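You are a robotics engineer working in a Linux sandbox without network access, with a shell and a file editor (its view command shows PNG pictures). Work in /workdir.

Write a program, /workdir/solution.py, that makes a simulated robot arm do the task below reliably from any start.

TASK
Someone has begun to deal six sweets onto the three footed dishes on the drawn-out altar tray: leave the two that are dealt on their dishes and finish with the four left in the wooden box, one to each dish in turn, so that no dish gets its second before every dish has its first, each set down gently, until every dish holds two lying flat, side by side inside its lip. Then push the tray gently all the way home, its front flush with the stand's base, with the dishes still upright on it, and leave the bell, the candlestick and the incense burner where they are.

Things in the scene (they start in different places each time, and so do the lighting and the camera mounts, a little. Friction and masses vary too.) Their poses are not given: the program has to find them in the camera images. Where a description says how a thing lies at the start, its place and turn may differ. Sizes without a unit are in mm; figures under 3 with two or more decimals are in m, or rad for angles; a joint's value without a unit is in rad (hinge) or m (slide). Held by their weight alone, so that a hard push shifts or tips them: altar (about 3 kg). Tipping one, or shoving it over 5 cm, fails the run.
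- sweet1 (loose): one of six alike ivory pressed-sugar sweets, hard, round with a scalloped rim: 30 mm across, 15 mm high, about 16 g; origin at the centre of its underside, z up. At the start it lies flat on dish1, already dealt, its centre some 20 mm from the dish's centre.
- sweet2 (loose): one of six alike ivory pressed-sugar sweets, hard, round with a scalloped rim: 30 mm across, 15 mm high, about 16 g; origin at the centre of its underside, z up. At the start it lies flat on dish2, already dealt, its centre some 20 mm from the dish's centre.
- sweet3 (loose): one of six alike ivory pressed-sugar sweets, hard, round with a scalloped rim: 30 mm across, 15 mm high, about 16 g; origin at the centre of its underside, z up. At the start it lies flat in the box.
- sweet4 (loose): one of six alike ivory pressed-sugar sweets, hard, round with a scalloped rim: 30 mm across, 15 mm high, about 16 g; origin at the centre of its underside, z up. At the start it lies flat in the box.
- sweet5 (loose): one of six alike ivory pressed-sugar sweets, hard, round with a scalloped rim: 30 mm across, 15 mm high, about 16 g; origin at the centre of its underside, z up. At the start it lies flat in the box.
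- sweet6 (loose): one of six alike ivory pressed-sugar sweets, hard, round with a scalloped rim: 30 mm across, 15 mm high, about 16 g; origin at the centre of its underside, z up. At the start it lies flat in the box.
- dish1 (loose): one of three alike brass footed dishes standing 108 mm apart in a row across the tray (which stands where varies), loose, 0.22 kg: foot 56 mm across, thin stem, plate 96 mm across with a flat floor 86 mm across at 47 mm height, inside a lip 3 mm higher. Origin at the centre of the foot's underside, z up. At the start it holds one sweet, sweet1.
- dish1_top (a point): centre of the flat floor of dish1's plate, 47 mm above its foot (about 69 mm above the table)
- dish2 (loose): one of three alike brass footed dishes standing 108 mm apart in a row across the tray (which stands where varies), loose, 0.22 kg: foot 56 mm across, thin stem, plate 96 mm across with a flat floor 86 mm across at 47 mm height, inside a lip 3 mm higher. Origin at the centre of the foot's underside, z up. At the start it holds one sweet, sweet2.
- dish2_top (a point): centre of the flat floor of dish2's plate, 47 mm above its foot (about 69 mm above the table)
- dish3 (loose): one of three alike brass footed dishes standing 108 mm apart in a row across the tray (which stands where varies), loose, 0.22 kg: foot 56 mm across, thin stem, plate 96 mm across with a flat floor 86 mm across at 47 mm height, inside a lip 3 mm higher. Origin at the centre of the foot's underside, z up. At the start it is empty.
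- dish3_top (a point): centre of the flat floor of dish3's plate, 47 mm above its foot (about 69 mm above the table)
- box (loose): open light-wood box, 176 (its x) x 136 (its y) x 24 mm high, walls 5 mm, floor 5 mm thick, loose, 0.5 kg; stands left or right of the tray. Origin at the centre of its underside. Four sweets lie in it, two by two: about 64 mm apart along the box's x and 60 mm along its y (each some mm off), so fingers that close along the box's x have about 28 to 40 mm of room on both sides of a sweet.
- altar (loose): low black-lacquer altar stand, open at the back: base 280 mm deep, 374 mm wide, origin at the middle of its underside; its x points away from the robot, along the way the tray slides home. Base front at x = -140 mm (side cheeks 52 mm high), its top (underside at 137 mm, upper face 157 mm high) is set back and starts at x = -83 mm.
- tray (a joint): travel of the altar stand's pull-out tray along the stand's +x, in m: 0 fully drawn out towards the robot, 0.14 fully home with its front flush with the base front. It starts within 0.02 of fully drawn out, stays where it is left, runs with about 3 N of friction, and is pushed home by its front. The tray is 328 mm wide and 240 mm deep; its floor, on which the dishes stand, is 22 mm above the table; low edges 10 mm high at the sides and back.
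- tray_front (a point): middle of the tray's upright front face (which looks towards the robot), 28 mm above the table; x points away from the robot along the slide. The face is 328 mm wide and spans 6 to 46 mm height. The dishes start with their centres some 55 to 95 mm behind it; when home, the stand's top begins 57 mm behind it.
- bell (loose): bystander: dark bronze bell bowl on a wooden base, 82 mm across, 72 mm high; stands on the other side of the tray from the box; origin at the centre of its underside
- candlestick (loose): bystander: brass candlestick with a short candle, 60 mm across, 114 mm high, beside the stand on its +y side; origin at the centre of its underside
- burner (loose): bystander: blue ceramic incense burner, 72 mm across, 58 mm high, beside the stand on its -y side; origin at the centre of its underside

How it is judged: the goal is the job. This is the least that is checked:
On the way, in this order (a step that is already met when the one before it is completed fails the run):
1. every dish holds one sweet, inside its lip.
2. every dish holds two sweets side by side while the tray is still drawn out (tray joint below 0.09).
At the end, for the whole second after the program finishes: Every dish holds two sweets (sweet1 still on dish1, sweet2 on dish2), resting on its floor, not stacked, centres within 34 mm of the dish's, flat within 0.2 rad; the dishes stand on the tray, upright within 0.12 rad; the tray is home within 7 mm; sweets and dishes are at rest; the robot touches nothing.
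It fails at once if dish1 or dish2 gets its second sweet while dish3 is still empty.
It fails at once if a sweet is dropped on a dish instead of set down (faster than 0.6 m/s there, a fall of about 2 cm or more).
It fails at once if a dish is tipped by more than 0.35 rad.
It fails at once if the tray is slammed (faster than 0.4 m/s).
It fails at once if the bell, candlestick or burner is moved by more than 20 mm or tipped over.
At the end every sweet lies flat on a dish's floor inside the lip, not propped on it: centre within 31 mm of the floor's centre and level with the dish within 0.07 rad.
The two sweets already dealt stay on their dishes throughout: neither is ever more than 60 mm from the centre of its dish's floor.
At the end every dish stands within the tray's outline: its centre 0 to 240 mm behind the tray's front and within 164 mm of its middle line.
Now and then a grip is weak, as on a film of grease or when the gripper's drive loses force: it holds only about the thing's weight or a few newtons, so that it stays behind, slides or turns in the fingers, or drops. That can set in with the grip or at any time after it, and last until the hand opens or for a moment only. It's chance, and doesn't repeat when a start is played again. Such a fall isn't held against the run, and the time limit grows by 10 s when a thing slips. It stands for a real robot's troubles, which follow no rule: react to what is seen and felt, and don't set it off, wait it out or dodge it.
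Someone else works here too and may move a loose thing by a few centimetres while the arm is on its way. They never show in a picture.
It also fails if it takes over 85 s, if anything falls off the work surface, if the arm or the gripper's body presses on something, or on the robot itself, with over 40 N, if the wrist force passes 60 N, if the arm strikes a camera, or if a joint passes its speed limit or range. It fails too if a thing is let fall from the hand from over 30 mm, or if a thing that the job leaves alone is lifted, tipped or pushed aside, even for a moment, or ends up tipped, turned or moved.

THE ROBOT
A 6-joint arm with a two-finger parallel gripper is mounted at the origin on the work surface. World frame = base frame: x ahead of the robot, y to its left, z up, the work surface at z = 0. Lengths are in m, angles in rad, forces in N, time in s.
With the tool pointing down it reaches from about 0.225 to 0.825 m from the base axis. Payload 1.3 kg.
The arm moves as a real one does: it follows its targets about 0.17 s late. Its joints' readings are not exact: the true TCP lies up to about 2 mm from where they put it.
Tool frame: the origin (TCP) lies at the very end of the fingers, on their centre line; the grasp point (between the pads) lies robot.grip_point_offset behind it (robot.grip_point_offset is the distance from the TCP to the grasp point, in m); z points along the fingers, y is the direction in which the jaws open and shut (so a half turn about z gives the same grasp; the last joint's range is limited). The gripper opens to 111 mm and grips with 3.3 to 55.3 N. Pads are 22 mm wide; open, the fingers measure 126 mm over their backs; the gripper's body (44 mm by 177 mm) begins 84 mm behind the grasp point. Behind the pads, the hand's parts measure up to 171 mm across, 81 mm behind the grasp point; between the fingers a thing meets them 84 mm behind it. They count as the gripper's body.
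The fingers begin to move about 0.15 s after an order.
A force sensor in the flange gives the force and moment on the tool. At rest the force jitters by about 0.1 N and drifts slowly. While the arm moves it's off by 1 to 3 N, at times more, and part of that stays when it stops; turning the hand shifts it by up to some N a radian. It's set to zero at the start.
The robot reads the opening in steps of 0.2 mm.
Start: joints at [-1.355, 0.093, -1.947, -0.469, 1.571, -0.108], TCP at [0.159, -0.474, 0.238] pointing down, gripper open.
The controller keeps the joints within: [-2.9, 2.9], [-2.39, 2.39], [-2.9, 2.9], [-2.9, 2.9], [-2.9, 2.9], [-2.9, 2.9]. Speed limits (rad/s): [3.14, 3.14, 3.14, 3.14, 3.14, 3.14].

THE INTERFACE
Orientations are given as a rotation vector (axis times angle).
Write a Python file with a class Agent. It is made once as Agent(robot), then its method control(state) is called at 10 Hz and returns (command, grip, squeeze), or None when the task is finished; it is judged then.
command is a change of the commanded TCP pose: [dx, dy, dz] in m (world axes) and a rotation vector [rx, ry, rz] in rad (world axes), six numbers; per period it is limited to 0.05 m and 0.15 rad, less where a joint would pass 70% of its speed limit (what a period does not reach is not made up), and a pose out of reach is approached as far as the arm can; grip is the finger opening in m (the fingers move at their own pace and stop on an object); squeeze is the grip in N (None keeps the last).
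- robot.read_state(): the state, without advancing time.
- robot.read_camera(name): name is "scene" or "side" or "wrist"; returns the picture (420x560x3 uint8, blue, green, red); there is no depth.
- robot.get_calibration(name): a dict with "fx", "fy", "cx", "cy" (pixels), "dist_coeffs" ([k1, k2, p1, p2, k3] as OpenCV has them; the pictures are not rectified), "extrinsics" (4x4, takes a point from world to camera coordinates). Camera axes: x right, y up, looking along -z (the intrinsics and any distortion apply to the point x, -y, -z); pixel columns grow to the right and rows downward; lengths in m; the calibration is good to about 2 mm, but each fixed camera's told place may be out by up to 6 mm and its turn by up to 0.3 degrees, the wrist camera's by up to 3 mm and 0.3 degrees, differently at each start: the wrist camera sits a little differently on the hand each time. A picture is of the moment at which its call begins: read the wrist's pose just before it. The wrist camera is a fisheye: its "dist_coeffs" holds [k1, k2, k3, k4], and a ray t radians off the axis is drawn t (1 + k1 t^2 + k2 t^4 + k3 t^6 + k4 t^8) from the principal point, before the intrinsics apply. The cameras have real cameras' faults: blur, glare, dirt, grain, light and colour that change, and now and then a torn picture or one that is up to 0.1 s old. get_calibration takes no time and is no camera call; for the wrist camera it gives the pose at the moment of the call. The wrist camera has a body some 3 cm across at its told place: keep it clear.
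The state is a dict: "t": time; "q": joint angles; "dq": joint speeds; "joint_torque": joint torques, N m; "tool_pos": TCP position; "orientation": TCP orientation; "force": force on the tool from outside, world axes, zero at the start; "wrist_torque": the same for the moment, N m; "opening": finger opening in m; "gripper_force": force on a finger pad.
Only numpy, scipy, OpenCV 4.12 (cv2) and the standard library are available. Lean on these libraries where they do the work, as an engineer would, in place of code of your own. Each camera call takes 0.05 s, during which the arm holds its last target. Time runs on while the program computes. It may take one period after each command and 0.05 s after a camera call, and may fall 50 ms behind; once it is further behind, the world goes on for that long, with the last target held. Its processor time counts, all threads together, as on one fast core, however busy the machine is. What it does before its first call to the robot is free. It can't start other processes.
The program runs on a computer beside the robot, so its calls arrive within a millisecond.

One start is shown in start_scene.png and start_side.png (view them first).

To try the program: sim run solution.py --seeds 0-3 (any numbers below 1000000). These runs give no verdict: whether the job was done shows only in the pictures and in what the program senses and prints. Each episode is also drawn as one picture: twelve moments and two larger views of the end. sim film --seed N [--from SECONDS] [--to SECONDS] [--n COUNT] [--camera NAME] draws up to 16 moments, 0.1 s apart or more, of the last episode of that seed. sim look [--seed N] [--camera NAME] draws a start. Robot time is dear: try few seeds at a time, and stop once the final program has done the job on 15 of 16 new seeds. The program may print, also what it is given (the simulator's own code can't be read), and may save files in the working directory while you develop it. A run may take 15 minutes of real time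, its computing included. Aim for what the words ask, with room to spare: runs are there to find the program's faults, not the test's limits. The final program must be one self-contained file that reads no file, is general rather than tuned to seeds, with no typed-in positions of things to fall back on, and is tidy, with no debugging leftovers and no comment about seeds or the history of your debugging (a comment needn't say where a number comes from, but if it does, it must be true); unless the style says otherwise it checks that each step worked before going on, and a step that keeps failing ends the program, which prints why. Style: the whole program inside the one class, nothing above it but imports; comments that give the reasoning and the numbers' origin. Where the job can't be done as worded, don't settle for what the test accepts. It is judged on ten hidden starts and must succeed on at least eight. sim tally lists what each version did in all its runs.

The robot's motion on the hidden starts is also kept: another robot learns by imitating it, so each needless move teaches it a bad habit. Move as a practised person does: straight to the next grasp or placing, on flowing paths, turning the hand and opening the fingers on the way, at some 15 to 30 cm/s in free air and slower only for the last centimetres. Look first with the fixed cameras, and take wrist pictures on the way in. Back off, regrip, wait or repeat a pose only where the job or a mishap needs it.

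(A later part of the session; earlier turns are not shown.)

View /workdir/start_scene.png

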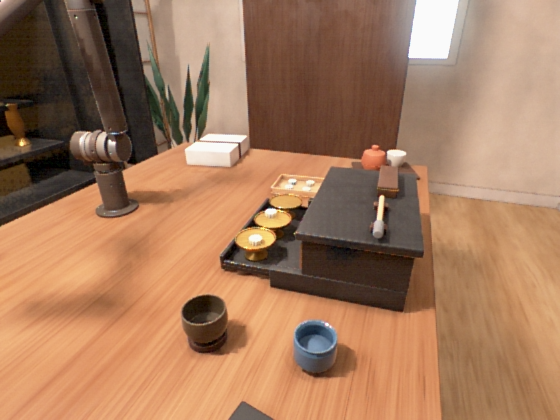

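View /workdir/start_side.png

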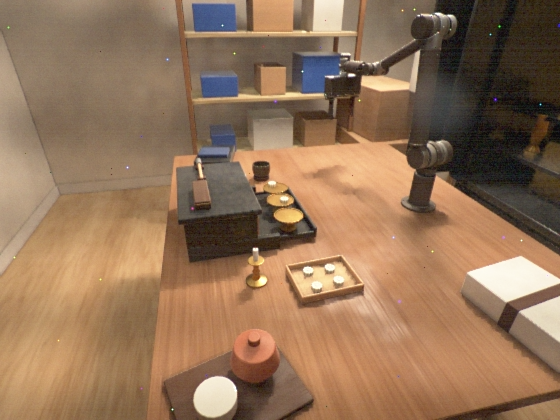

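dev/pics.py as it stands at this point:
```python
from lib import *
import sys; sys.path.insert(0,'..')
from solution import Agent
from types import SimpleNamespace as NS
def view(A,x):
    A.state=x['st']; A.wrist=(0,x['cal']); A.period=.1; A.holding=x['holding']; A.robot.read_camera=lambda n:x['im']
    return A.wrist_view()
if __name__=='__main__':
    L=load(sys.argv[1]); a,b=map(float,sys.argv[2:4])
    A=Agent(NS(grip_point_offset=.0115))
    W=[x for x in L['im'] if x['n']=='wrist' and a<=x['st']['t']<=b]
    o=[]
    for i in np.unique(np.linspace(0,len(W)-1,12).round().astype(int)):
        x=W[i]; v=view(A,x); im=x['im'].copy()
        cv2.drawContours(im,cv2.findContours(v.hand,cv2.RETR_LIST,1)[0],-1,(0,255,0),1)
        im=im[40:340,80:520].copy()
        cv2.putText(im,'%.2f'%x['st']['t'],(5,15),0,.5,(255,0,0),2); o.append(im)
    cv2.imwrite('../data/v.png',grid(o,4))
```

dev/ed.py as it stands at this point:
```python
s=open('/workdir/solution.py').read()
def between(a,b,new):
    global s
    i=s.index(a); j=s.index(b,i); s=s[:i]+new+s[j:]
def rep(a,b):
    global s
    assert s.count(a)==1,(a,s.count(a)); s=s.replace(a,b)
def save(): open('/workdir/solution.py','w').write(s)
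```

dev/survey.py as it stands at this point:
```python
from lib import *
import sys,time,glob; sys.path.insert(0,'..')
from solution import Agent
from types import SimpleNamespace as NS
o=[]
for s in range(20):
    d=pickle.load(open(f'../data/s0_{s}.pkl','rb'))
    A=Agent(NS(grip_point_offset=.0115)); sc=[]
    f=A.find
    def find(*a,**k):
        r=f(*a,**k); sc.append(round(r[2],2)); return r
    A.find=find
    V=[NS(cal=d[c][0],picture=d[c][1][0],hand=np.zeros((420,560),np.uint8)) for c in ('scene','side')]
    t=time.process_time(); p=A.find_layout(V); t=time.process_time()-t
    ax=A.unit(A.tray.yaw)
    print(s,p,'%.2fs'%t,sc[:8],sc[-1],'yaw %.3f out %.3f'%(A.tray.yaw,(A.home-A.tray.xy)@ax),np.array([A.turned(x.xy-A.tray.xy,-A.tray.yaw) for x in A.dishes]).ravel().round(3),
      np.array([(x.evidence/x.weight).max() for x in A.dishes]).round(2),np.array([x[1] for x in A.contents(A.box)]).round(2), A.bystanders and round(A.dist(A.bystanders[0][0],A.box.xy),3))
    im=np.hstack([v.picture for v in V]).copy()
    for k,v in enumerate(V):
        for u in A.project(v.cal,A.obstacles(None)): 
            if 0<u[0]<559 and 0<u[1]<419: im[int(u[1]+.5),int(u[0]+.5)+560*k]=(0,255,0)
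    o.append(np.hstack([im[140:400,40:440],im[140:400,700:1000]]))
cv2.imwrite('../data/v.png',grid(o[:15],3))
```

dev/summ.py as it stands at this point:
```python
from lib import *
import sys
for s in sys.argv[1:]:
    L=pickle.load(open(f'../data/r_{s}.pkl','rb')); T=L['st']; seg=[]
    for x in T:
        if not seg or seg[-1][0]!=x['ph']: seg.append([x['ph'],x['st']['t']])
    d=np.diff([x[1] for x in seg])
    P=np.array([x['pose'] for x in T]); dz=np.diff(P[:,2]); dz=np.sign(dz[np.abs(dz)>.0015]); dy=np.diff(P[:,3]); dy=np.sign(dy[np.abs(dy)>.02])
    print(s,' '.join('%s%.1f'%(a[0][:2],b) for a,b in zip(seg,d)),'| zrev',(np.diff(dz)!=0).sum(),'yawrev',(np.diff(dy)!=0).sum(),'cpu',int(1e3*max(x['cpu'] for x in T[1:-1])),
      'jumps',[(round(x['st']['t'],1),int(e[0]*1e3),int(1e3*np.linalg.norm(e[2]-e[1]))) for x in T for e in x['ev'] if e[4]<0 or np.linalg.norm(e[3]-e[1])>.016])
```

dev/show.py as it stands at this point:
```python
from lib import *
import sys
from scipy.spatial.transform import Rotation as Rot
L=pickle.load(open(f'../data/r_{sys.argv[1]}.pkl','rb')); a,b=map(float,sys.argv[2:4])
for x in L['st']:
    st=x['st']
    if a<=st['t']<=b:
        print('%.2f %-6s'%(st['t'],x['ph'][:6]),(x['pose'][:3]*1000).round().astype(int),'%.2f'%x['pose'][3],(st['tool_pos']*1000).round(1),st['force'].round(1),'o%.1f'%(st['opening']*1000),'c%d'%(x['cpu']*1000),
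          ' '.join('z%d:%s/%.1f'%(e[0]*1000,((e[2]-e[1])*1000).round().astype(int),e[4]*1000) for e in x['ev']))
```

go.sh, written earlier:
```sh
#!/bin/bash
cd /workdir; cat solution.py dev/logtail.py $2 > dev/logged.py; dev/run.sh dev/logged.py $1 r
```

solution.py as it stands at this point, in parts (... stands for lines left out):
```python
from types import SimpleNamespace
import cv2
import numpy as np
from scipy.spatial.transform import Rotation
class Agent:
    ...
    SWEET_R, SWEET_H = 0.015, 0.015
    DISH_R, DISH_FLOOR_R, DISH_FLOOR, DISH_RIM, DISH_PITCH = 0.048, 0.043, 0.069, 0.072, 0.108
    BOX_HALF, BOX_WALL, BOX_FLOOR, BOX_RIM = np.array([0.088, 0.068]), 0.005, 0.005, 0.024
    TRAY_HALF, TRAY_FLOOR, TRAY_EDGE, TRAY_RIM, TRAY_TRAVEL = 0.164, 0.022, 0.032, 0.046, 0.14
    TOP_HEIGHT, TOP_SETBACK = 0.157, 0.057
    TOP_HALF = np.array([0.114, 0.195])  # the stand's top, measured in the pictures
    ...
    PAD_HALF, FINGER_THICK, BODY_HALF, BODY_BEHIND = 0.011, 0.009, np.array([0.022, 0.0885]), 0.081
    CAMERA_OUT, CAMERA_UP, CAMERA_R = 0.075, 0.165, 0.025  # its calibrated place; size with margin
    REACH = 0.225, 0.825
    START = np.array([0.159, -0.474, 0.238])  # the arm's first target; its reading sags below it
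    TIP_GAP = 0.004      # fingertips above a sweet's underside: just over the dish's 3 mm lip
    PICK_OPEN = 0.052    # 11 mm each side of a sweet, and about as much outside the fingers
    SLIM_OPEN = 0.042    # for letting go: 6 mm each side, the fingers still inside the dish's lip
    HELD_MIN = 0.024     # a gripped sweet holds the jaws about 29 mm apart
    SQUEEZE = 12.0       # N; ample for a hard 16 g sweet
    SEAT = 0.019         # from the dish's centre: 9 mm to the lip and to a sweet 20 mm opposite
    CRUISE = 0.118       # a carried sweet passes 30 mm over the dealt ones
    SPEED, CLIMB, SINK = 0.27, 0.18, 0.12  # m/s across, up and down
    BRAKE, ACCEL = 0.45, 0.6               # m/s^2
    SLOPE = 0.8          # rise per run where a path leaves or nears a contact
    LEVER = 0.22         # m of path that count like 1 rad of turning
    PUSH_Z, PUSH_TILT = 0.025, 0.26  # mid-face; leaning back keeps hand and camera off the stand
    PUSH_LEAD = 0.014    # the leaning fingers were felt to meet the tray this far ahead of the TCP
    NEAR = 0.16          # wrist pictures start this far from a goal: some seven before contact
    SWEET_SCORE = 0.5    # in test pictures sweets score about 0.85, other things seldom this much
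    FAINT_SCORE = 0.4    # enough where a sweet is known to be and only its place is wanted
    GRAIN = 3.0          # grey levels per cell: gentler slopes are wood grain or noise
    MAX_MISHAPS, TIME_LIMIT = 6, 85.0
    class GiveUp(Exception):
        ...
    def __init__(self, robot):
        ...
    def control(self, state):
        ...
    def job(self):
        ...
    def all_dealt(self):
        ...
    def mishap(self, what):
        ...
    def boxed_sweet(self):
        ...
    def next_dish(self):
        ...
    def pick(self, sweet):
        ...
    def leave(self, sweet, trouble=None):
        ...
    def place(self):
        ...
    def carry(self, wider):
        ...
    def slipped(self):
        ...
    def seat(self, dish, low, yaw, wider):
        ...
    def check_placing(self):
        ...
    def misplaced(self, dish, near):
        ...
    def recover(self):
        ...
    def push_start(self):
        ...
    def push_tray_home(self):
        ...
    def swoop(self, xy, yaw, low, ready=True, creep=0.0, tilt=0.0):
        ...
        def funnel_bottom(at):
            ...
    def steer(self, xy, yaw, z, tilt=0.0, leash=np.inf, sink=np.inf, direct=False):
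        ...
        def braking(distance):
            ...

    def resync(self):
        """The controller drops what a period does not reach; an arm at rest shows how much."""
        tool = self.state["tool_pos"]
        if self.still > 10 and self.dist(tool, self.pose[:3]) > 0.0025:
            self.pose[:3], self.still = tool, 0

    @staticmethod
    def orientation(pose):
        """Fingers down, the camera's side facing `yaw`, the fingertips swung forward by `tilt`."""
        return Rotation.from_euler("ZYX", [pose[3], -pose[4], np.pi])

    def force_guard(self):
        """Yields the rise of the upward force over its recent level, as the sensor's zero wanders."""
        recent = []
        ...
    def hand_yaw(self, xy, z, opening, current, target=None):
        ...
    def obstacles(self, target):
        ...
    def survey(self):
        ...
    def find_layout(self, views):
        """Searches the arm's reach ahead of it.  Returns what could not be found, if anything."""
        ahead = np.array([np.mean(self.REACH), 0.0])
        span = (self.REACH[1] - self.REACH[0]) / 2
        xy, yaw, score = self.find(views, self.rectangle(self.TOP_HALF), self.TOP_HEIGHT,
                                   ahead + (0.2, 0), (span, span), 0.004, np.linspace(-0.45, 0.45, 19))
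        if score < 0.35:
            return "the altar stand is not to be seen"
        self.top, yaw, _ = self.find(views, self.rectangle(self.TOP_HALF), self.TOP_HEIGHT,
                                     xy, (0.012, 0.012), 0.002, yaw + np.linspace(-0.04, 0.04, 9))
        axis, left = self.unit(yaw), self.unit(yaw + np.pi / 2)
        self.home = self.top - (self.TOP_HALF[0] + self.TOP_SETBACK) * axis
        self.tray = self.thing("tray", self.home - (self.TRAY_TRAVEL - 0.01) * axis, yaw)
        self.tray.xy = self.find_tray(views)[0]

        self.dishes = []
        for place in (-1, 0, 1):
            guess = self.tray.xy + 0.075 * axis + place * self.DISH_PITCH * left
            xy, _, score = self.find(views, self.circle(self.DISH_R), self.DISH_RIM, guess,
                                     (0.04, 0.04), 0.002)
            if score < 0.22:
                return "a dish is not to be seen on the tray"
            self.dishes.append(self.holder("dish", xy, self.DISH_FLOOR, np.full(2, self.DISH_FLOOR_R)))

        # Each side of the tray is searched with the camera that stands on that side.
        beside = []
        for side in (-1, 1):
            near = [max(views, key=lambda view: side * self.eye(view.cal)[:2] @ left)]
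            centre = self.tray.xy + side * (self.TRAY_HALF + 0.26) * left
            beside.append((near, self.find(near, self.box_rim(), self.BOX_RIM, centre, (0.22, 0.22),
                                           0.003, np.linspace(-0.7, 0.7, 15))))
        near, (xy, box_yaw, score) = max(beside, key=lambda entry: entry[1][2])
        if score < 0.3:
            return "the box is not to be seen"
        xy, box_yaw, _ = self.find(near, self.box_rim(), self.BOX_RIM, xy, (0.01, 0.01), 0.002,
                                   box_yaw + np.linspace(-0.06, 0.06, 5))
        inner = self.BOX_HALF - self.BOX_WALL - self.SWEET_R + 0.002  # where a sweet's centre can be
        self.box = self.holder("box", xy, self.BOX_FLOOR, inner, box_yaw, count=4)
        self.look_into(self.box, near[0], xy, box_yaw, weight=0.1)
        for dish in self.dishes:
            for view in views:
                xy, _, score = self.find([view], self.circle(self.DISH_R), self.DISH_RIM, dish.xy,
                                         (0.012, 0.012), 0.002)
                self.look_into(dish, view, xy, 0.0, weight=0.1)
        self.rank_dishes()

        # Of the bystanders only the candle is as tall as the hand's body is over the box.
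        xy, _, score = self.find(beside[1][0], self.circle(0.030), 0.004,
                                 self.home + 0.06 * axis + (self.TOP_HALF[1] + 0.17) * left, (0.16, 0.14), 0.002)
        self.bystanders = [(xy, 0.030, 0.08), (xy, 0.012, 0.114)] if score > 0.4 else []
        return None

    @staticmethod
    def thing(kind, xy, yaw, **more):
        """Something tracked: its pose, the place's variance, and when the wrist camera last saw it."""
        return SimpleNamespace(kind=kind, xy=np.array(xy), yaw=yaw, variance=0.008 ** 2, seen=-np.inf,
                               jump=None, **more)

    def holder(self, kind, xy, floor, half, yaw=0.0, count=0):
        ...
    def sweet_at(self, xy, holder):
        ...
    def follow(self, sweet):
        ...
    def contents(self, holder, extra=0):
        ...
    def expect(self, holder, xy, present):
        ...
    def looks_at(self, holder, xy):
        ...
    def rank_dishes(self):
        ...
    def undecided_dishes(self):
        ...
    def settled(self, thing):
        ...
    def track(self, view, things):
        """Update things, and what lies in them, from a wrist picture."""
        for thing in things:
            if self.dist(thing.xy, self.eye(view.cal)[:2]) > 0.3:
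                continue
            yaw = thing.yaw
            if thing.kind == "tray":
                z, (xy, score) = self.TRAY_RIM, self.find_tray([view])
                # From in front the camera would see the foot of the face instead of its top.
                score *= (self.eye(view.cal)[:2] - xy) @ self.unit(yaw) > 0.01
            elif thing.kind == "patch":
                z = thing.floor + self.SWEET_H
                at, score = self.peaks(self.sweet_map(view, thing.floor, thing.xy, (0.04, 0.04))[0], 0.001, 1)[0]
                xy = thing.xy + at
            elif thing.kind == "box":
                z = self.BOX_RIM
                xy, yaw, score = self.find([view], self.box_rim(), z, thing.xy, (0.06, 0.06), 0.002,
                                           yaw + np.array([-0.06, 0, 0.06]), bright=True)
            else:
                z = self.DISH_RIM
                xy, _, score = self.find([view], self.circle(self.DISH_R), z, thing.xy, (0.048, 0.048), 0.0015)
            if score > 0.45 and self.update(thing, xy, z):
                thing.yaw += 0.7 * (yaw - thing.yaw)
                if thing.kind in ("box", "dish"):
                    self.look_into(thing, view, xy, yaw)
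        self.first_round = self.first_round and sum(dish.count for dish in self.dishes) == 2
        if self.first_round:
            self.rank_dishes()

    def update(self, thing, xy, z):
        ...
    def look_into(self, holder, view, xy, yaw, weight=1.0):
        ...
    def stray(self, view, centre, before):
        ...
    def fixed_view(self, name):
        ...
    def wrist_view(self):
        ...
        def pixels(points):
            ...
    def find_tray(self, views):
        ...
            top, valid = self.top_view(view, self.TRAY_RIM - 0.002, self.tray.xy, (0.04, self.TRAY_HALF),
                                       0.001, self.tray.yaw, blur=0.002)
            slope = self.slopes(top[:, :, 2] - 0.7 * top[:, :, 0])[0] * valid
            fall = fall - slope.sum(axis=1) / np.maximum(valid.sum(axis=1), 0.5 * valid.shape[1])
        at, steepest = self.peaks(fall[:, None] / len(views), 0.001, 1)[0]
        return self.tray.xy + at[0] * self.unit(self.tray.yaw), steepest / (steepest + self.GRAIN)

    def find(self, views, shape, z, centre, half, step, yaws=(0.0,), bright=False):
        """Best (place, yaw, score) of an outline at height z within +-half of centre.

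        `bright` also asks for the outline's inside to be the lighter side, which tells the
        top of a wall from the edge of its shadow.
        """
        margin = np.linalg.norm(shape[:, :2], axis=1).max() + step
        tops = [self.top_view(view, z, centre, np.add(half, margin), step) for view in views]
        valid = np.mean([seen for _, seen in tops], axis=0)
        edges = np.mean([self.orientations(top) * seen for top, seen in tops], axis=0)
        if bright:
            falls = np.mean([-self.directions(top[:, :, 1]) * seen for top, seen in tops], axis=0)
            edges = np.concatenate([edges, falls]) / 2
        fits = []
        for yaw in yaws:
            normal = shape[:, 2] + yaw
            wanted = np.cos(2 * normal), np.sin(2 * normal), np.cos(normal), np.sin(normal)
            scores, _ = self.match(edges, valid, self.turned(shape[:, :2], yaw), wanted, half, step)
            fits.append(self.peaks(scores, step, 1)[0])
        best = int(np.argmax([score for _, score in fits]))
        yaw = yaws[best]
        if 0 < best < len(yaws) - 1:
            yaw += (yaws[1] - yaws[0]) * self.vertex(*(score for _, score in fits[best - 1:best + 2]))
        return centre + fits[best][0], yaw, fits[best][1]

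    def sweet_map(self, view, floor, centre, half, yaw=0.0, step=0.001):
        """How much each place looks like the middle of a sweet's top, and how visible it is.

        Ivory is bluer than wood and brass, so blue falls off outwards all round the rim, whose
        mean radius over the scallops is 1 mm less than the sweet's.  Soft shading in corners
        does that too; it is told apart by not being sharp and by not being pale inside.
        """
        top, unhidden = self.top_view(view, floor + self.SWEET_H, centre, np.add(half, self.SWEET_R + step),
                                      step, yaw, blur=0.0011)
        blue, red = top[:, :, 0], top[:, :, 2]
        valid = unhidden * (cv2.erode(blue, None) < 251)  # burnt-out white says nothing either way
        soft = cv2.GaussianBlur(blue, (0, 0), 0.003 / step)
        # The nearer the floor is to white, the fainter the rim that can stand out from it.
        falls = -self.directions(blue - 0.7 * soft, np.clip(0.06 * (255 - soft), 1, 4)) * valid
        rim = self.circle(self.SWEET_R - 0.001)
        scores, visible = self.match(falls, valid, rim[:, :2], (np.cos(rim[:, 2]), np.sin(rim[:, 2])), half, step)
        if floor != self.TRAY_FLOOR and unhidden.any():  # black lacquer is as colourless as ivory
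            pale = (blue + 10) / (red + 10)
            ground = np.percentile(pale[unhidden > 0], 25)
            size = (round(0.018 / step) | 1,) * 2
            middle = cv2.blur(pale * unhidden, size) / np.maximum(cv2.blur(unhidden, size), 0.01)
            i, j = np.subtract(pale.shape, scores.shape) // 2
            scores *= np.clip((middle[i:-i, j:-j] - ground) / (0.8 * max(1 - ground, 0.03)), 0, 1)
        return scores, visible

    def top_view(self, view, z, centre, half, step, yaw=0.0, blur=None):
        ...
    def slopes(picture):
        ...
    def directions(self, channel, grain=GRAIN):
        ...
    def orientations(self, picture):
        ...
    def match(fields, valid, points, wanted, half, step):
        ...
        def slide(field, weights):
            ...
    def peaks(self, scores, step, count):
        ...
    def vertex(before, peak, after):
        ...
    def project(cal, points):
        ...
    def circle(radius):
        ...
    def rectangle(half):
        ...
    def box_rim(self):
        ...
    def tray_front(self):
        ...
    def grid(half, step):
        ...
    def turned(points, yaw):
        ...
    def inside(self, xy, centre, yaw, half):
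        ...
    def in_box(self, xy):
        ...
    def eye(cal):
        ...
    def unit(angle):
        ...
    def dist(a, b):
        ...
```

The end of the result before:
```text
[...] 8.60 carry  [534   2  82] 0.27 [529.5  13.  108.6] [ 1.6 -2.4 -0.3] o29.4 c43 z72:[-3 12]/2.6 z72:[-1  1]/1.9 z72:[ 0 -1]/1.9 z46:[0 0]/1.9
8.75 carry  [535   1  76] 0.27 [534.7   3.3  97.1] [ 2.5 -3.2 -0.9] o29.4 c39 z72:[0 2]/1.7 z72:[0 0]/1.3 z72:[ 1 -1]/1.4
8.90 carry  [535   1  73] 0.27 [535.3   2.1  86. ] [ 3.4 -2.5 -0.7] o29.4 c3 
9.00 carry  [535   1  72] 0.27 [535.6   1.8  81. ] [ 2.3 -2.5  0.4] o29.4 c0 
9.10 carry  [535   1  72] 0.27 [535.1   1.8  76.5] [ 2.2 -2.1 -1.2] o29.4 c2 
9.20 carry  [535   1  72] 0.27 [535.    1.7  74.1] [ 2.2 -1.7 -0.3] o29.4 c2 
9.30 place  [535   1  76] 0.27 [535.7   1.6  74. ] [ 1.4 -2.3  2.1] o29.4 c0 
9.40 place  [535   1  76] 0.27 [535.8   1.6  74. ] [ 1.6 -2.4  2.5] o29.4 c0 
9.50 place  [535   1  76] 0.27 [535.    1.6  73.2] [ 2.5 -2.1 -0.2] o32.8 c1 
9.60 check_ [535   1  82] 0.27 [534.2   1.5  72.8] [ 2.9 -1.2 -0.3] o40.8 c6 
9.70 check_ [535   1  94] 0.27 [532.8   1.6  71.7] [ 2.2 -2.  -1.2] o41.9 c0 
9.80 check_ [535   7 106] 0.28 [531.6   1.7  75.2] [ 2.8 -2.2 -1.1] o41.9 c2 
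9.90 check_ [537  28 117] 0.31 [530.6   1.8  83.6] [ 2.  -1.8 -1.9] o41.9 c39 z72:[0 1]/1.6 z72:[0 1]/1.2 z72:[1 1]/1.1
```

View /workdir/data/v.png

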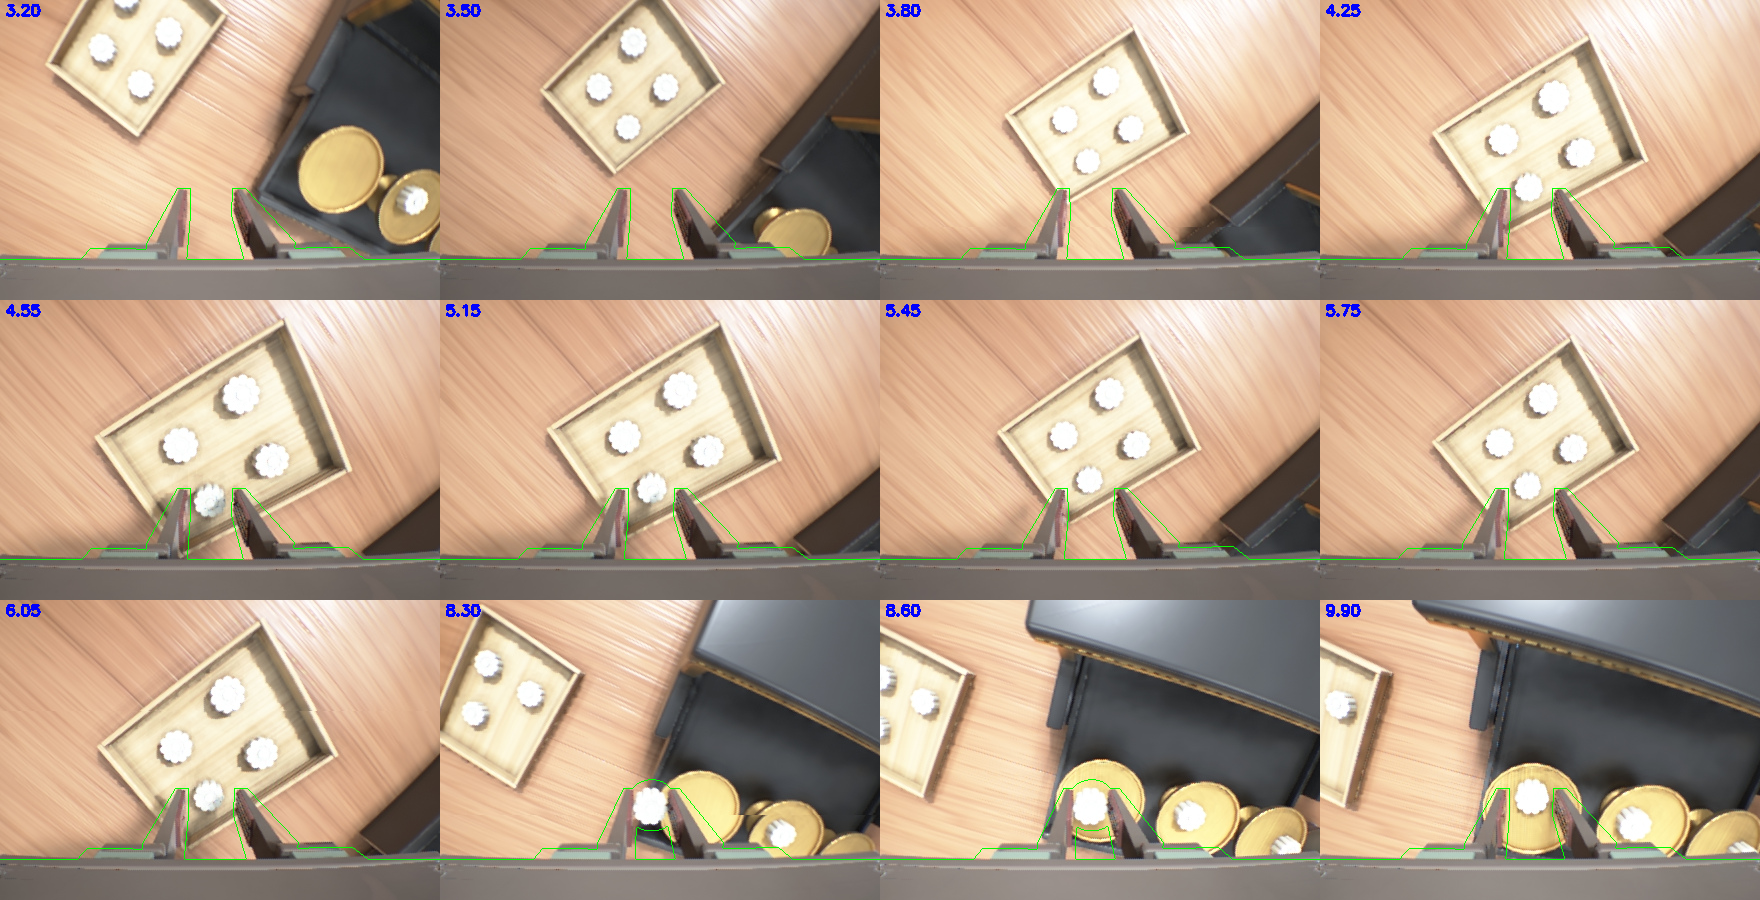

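```bash
cd /workdir/dev; cat > cs.py <<'E'
from pics import *
o=[]
def run(name,V):
    A=Agent(NS(grip_point_offset=.0115)); A.find_layout(V); ax=A.unit(A.tray.yaw); left=A.unit(A.tray.yaw+np.pi/2)
    c=A.home+.06*ax+(A.TOP_HALF[1]+.17)*left; out=[]
    S=[]
    for r,z in ((.03,.004),(.007,.114)):
        top,val=A.top_view(V[1],z,c,np.add((.16,.14),r+.002),.002); sh=A.circle(r)
        if z>.1: S.append(A.match(-A.directions(top[:,:,0]),val,sh[:,:2],(np.cos(sh[:,2]),np.sin(sh[:,2])),(.16,.14),.002)[0])
        else: S.append(A.match(A.orientations(top),val,sh[:,:2],(np.cos(2*sh[:,2]),np.sin(2*sh[:,2])),(.16,.14),.002)[0])
    a=A.peaks(S[0],.002,1)[0]; b=A.peaks((S[0]+cv2.dilate(S[1],np.ones((5,5))))/2,.002,2)
    print(name,'base',(c+a[0]).round(3),round(a[1],2),'both',(c+b[0][0]).round(3),round(b[0][1],2),round(b[1][1],2),'DIFF' if A.dist(a[0],b[0][0])>.01 else '', 'to box %.3f'%A.dist(c+b[0][0],A.box.xy),'yaw %.3f'%A.tray.yaw)
    u=A.project(V[1].cal,np.r_[c+b[0][0],.004]).astype(int); im=V[1].picture.copy(); cv2.circle(im,tuple(map(int,u)),2,(0,255,0),-1); o.append(im[u[1]-60:u[1]+30,u[0]-45:u[0]+45])
z=np.zeros((420,560),np.uint8)
for s in range(20):
    d=pickle.load(open(f'../data/s0_{s}.pkl','rb')); run(s,[NS(cal=d[c][0],picture=d[c][1][0],hand=z) for c in ('scene','side')])
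run(115,[NS(cal=x['cal'],picture=x['im'],hand=z) for x in load(115)['im'][:2]])
cv2.imwrite('../data/v.png',cv2.resize(grid(o,7),None,fx=2,fy=2))
E
python3 cs.py
```

View /workdir/data/v.png

View /workdir/pics/part_1_112.png

```text
0 base [0.71  0.384] 0.56 both [0.714 0.388] 0.7 0.48  to box 0.213 yaw -0.078
1 base [0.699 0.32 ] 0.65 both [0.701 0.325] 0.75 0.54  to box 0.823 yaw 0.074
2 base [0.71  0.317] 0.57 both [0.712 0.328] 0.7 0.48 DIFF to box 0.254 yaw -0.062
3 base [0.656 0.334] 0.53 both [0.659 0.34 ] 0.69 0.53  to box 0.677 yaw 0.013
4 base [0.674 0.333] 0.57 both [0.677 0.34 ] 0.76 0.51  to box 0.667 yaw -0.065
5 base [0.724 0.346] 0.61 both [0.724 0.348] 0.68 0.55  to box 0.238 yaw -0.035
6 base [0.729 0.379] 0.61 both [0.731 0.384] 0.75 0.53  to box 0.793 yaw -0.017
7 base [0.671 0.316] 0.62 both [0.672 0.32 ] 0.73 0.54  to box 0.175 yaw -0.044
8 base [0.721 0.319] 0.59 both [0.725 0.326] 0.73 0.56  to box 0.765 yaw 0.046
9 base [0.712 0.348] 0.61 both [0.709 0.354] 0.72 0.5  to box 0.705 yaw 0.066
10 base [0.685 0.344] 0.51 both [0.685 0.344] 0.72 0.43  to box 0.182 yaw -0.055
11 base [0.688 0.275] 0.65 both [0.692 0.282] 0.75 0.49  to box 0.665 yaw -0.070
12 base [0.626 0.323] 0.62 both [0.627 0.33 ] 0.77 0.45  to box 0.248 yaw -0.051
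13 base [0.712 0.3  ] 0.46 both [0.718 0.307] 0.69 0.49  to box 0.222 yaw -0.043
14 base [0.688 0.263] 0.44 both [0.688 0.264] 0.7 0.49  to box 0.232 yaw 0.064
15 base [0.737 0.333] 0.59 both [0.736 0.341] 0.75 0.49  to box 0.239 yaw -0.071
16 base [0.708 0.293] 0.54 both [0.707 0.302] 0.72 0.46  to box 0.784 yaw -0.026
17 base [0.729 0.335] 0.49 both [0.729 0.336] 0.71 0.49  to box 0.274 yaw -0.024
18 base [0.75  0.322] 0.48 both [0.75  0.324] 0.7 0.45  to box 0.379 yaw -0.065
19 base [0.788 0.366] 0.57 both [0.79  0.371] 0.75 0.59  to box 0.352 yaw -0.074
115 base [0.563 0.218] 0.56 both [0.755 0.38 ] 0.74 0.45 DIFF to box 0.250 yaw 0.052
```

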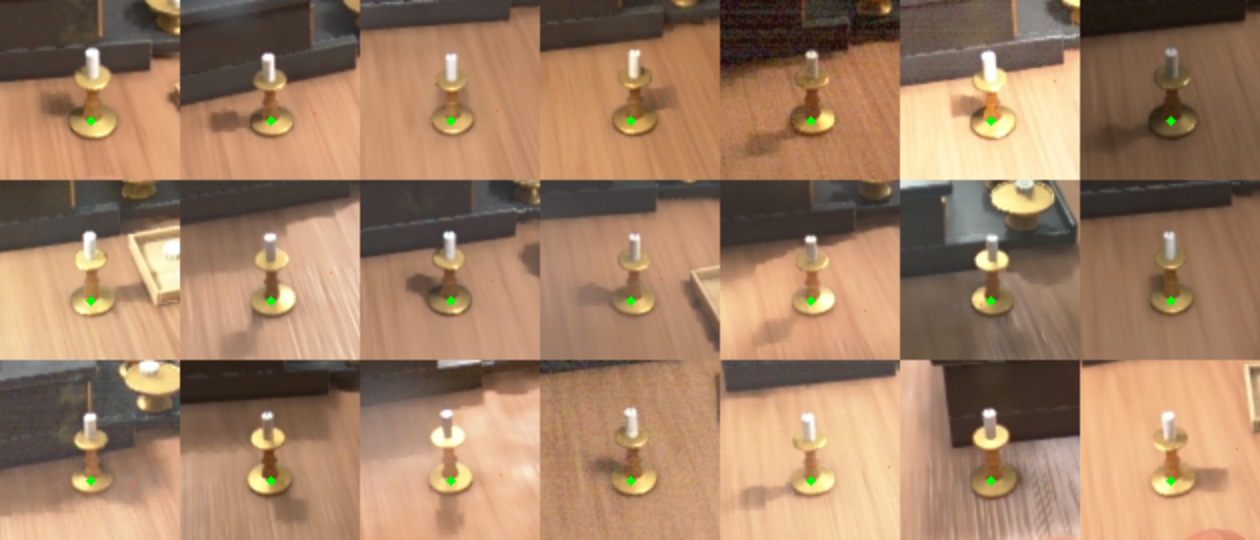

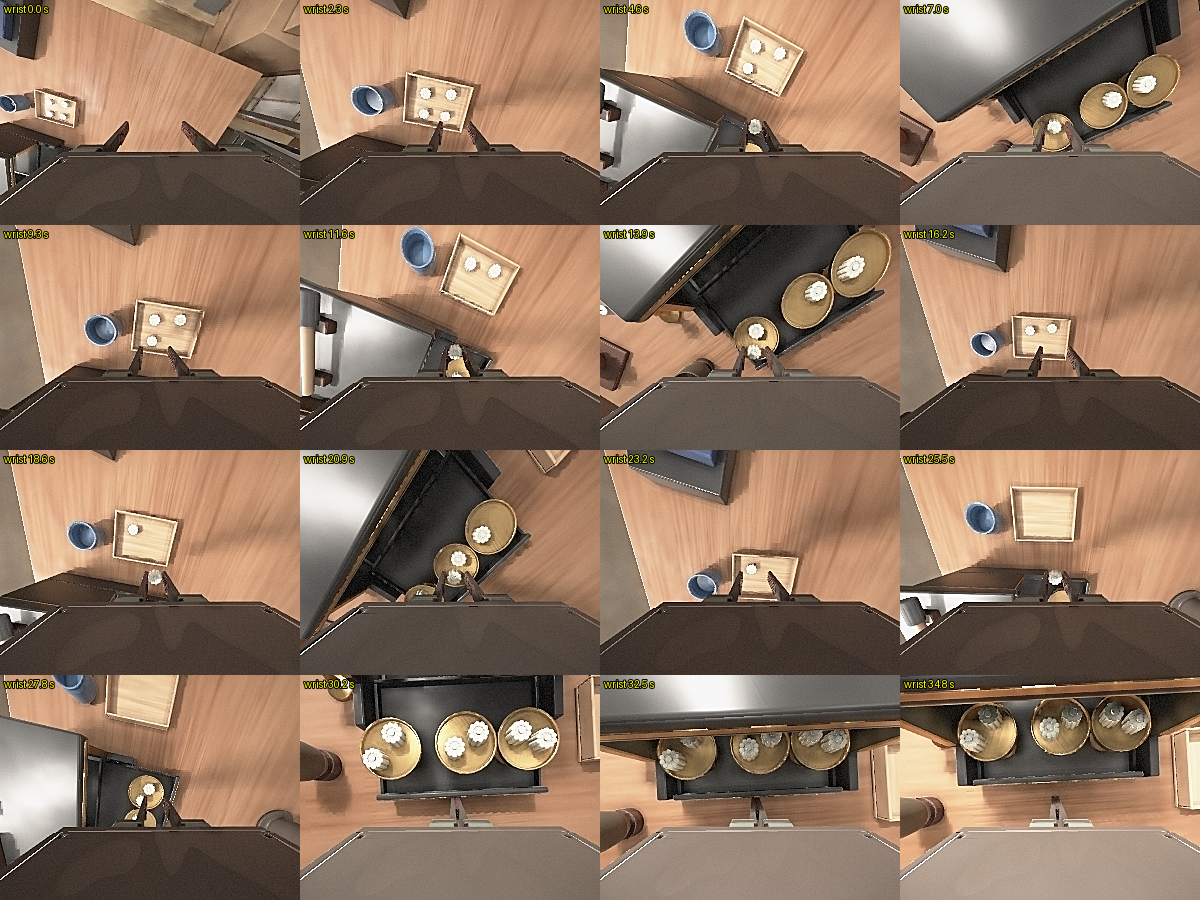

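```bash
cd /workdir/dev; python3 - <<'E'
from ed import *
between("        # Of the bystanders only","    @staticmethod\n    def thing(",'''        # Of the bystanders only the candle reaches up to the hand's body during a pick.
        xy, score = self.find_candlestick(beside[1][0][0], self.home + 0.06 * axis + 0.365 * left)
        if score > 0.6 and not self.in_box(xy):
            self.bystanders = [(xy, 0.030, 0.08), (xy, 0.012, 0.114)]  # (place, radius, height)
        return None

''')
rep("    def find(self",'''    def find_candlestick(self, view, centre):
        """(place, score) of a round foot, 60 mm across, with a white candle's tip 114 mm above it."""
        half, step = (0.16, 0.14), 0.002
        foot, tip = self.circle(0.030), self.circle(0.007)
        top, valid = self.top_view(view, 0.004, centre, np.add(half, 0.030 + step), step)
        feet, _ = self.match(self.orientations(top), valid, foot[:, :2],
                             (np.cos(2 * foot[:, 2]), np.sin(2 * foot[:, 2])), half, step)
        top, valid = self.top_view(view, 0.114, centre, np.add(half, 0.007 + step), step)
        tips, _ = self.match(-self.directions(top[:, :, 0]), valid, tip[:, :2],
                             (np.cos(tip[:, 2]), np.sin(tip[:, 2])), half, step)
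        at, score = self.peaks((feet + cv2.dilate(tips, np.ones((5, 5)))) / 2, step, 1)[0]
        return centre + at, score

    def find(self''')
rep("self.home + 0.06 * axis + 0.365 * left)","self.home + 0.06 * axis\n                                          + (self.TOP_HALF[1] + 0.17) * left)")
rep("""        xy, score = self.find_candlestick(beside[1][0][0], self.home + 0.06 * axis
                                          + (self.TOP_HALF[1] + 0.17) * left)
""","""        left_view = max(views, key=lambda view: self.eye(view.cal)[:2] @ left)
        left_of_stand = self.home + 0.06 * axis + (self.TOP_HALF[1] + 0.17) * left
        xy, score = self.find_candlestick(left_view, left_of_stand)
""")
rep("        scores, visible = self.match(falls, valid, rim[:, :2], (np.cos(rim[:, 2]), np.sin(rim[:, 2])), half, step)","        scores, visible = self.match(falls, valid, rim[:, :2], self.unit(rim[:, 2]), half, step)")
rep("""        feet, _ = self.match(self.orientations(top), valid, foot[:, :2],
                             (np.cos(2 * foot[:, 2]), np.sin(2 * foot[:, 2])), half, step)""","""        feet, _ = self.match(self.orientations(top), valid, foot[:, :2], self.unit(2 * foot[:, 2]), half, step)""")
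rep("""        tips, _ = self.match(-self.directions(top[:, :, 0]), valid, tip[:, :2],
                             (np.cos(tip[:, 2]), np.sin(tip[:, 2])), half, step)""","""        tips, _ = self.match(-self.directions(top[:, :, 0]), valid, tip[:, :2], self.unit(tip[:, 2]), half, step)""")
rep("""                at, score = self.peaks(self.sweet_map(view, thing.floor, thing.xy, (0.04, 0.04))[0], 0.001, 1)[0]
""","""                scores, _ = self.sweet_map(view, thing.floor, thing.xy, (0.04, 0.04))
                at, score = self.peaks(scores, 0.001, 1)[0]
""")
save()
E
python3 survey.py | awk '{printf "%s:%s ",$1,$NF}'; echo; ./go.sh 112; ./go.sh 115; python3 summ.py 112 115; python3 - <<'E'
from pics import *
L=load(112); A=Agent(NS(grip_point_offset=.0115)); z=np.zeros((420,560),np.uint8)
A.find_layout([NS(cal=x['cal'],picture=x['im'],hand=z) for x in L['im'][:2]])
print(A.tray.yaw,[d.xy for d in A.dishes],[d.xy for d in L['end']['dishes']],A.tray.xy,L['end']['tray'].xy,A.home)
T=L['st']; i=np.argmax([np.abs(x['st']['dq']).max() for x in T]); print(T[i]['st']['t'],T[i]['ph'],T[i]['st']['dq'])
im=np.hstack([x['im'] for x in L['im'][:2]]).copy()
for k,x in enumerate(L['im'][:2]):
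    for u in A.project(x['cal'],A.obstacles(None)):
        if 0<u[0]<559 and 0<u[1]<419: im[int(u[1]+.5),int(u[0]+.5)+560*k]=(0,255,0)
cv2.imwrite('../data/v.png',cv2.resize(im[120:380,100:950],None,fx=2.2,fy=2.2))
E
python3 show.py 112 28 40 | cut -c1-100 | tail -42
```

View /workdir/data/v.png

```text
0:0.213 1:0.823 2:0.254 3:0.677 4:0.667 5:0.238 6:0.793 7:0.175 8:0.765 9:0.705 10:0.182 11:0.665 12:0.248 13:0.222 14:0.232 15:0.239 16:0.784 17:0.274 18:0.379 19:0.352 
seed 112: ran (35.15 s, 0.3 s of it while the program computed)
  peaks (forces smoothed over 0.04 s; joint_speed as a share of its limit): {'wrist_N': 17.31, 'joint_speed': 0.53}
  printed:
    Done: two sweets on every dish and the tray is home.
    FINAL [[([8.0, 21.0], 0.86), ([-5.0, -16.0], 0.81)], [([10.0, -18.0], 0.88), ([-8.0, 17.0], 0.82)], [([17.0, -11.0], 0.88), ([-14.0, 10.0], 0.82)]]
seed 112 drawn, picture: /workdir/pics/film_73_112.png
1 run
seed 115: ran (34.24 s, 0.34 s of it while the program computed)
  peaks (forces smoothed over 0.04 s; joint_speed as a share of its limit): {'wrist_N': 15.36, 'joint_speed': 0.36}
  printed:
    Done: two sweets on every dish and the tray is home.
    FINAL [[([0.0, 19.0], 0.85), ([-0.0, -17.0], 0.78)], [([6.0, 18.0], 0.88), ([-6.0, -18.0], 0.86)], [([12.0, 13.0], 0.87), ([-13.0, -14.0], 0.81)]]
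seed 115 drawn, picture: /workdir/pics/film_74_115.png
1 run
112 pi3.5 ca3.1 pl0.3 ch0.5 pi3.1 ca3.3 pl0.3 ch0.5 pi3.3 ca3.0 pl0.3 ch0.4 pi2.9 ca2.4 pl0.3 ch0.4 pu6.0 | zrev 18 yawrev 6 cpu 51 jumps []
115 pi5.1 ca2.3 pl0.3 ch0.5 pi2.2 ca3.2 pl0.3 ch0.5 pi3.2 ca3.0 pl0.3 ch0.4 pi2.9 ca2.9 pl0.3 ch0.4 pu5.0 | zrev 16 yawrev 5 cpu 50 jumps []
-0.07561099462683757 [array([ 0.5046, -0.0432]), array([0.5045, 0.0533]), array([0.51  , 0.1681])] [array([ 0.5128, -0.056 ]), array([0.5143, 0.0419]), array([0.5134, 0.1586])] [0.4264 0.062 ] [0.4272 0.0619] [0.5634 0.0516]
29.225 push_tray_home [ 0.111   0.4927 -0.2812 -1.0452  0.103  -0.5542]
29.68 push_t [399  64  25] -0.08 [396.5  65.6  37. ] [ 0.4  0.3 -0.5] o0.4 c0 
29.77 push_t [403  64  25] -0.08 [396.   65.6  31.4] [-0.   0.5 -0.4] o0.4 c0 
29.88 push_t [407  63  25] -0.08 [398.1  65.7  28.7] [ 0.4  0.1 -1. ] o0.4 c0 
29.98 push_t [411  63  25] -0.08 [402.   65.8  27.9] [ 0.5  0.4 -0.2] o0.4 c1 
30.07 push_t [415  63  25] -0.08 [405.4  65.4  26.8] [0.3 0.1 0.1] o0.4 c0 
30.18 push_t [420  63  25] -0.08 [408.9  64.6  25.6] [0.1 0.4 0.1] o0.4 c0 
30.27 push_t [425  62  25] -0.08 [412.5  63.8  24.6] [-0.3  1.  -0.4] o0.4 c0 
30.38 push_t [432  62  25] -0.08 [416.4  63.1  23.6] [-1.   0.5 -0. ] o0.4 c0 
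30.48 push_t [441  61  25] -0.08 [419.8  62.9  22.9] [-5.6  0.6  4. ] o0.4 c1 
30.57 push_t [452  60  25] -0.08 [426.5  62.7  23. ] [-4.5  1.2  1.4] o0.4 c1 
30.68 push_t [464  59  25] -0.08 [434.4  62.4  23.1] [-4.2  2.2  1.1] o0.4 c1 
30.77 push_t [476  58  25] -0.08 [444.1  62.2  23.2] [-4.2  2.6  0.1] o0.4 c1 
30.88 push_t [488  57  25] -0.08 [455.2  61.9  23.2] [-3.8  2.3 -0.4] o0.4 c0 
30.98 push_t [500  56  25] -0.08 [466.4  61.6  23.3] [-4.1  3.9 -2.7] o0.4 c0 
31.07 push_t [512  56  25] -0.08 [477.6  61.   23.7] [-4.8  2.7 -2.3] o0.4 c0 
31.18 push_t [521  55  25] -0.08 [489.5  59.6  24.9] [-4.5  3.1 -4.2] o0.4 c0 
31.27 push_t [528  54  25] -0.08 [501.7  58.7  25.6] [-3.9  2.9 -3.9] o0.4 c1 
31.38 push_t [534  54  25] -0.08 [512.7  57.8  26.2] [-4.5  3.2 -4.2] o0.4 c0 
31.48 push_t [537  54  25] -0.08 [522.   57.1  26.5] [-3.9  3.6 -3.5] o0.4 c0 
31.57 push_t [540  53  25] -0.08 [529.6  56.3  26.8] [-2.9  3.9 -2. ] o0.4 c0 
31.68 push_t [543  53  25] -0.08 [535.1  55.5  26.9] [-3.8  3.8 -1.5] o0.4 c0 
31.77 push_t [544  53  25] -0.08 [539.1  54.7  26.9] [-2.5  3.7 -0.5] o0.4 c0 
31.88 push_t [546  53  25] -0.08 [542.   54.   26.8] [-3.3  3.2 -0.5] o0.4 c0 
31.98 push_t [547  53  25] -0.08 [544.   53.3  26.6] [-2.7  3.3  0. ] o0.4 c1 
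32.08 push_t [548  53  25] -0.08 [545.5  52.8  26.4] [-2.8  3.8  1.1] o0.4 c0 
32.17 push_t [549  53  25] -0.08 [546.7  52.5  26.3] [-3.2  3.5  1. ] o0.4 c0 
32.27 push_t [550  53  25] -0.08 [547.8  52.3  26.1] [-2.5  3.1  2.2] o0.4 c0 
32.38 push_t [551  53  25] -0.08 [548.9  52.1  26. ] [-3.4  3.5  2. ] o0.4 c0 
32.48 push_t [553  52  25] -0.08 [550.   51.9  25.9] [-3.2  3.5  2.2] o0.4 c1 
32.58 push_t [554  52  25] -0.08 [551.2  51.8  25.8] [-2.9  2.8  1.6] o0.4 c0 
32.67 push_t [555  52  25] -0.08 [552.3  51.8  25.8] [-3.4  2.4  1.9] o0.4 c0 
32.77 push_t [556  52  25] -0.08 [553.5  51.8  25.7] [-3.3  2.   3.2] o0.4 c0 
32.88 push_t [557  52  25] -0.08 [554.7  51.8  25.7] [-2.8  2.6  2.4] o0.4 c0 
32.98 push_t [559  52  25] -0.08 [555.8  51.7  25.7] [-3.3  2.7  2. ] o0.4 c0 
33.08 push_t [560  52  25] -0.08 [556.2  51.7  25.5] [-8.1  2.5  6.1] o0.4 c1 
33.17 push_t [554  52  25] -0.08 [556.4  51.7  25.5] [-12.4   1.8   9.1] o0.4 c0 
33.27 push_t [542  53  25] -0.08 [556.5  51.7  25.4] [-14.1   1.8  11.5] o0.4 c0 
33.38 push_t [532  54  25] -0.08 [556.3  51.7  25.5] [-7.6  1.9  7.4] o0.4 c0 
33.48 push_t [527  54  25] -0.08 [550.3  47.3  23.4] [ 0.8  0.8 -0.1] o0.4 c0 
33.58 push_t [527  54  25] -0.08 [539.9  45.4  21.5] [ 0.4 -0.  -0.1] o0.4 c0 
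33.67 push_t [527  54  25] -0.08 [532.5  46.4  22.6] [0.4 0.  0.1] o0.4 c0 
33.77        [527  54  25] -0.08 [528.8  50.5  23.8] [ 0.2  0.4 -0.6] o0.4 c0
```

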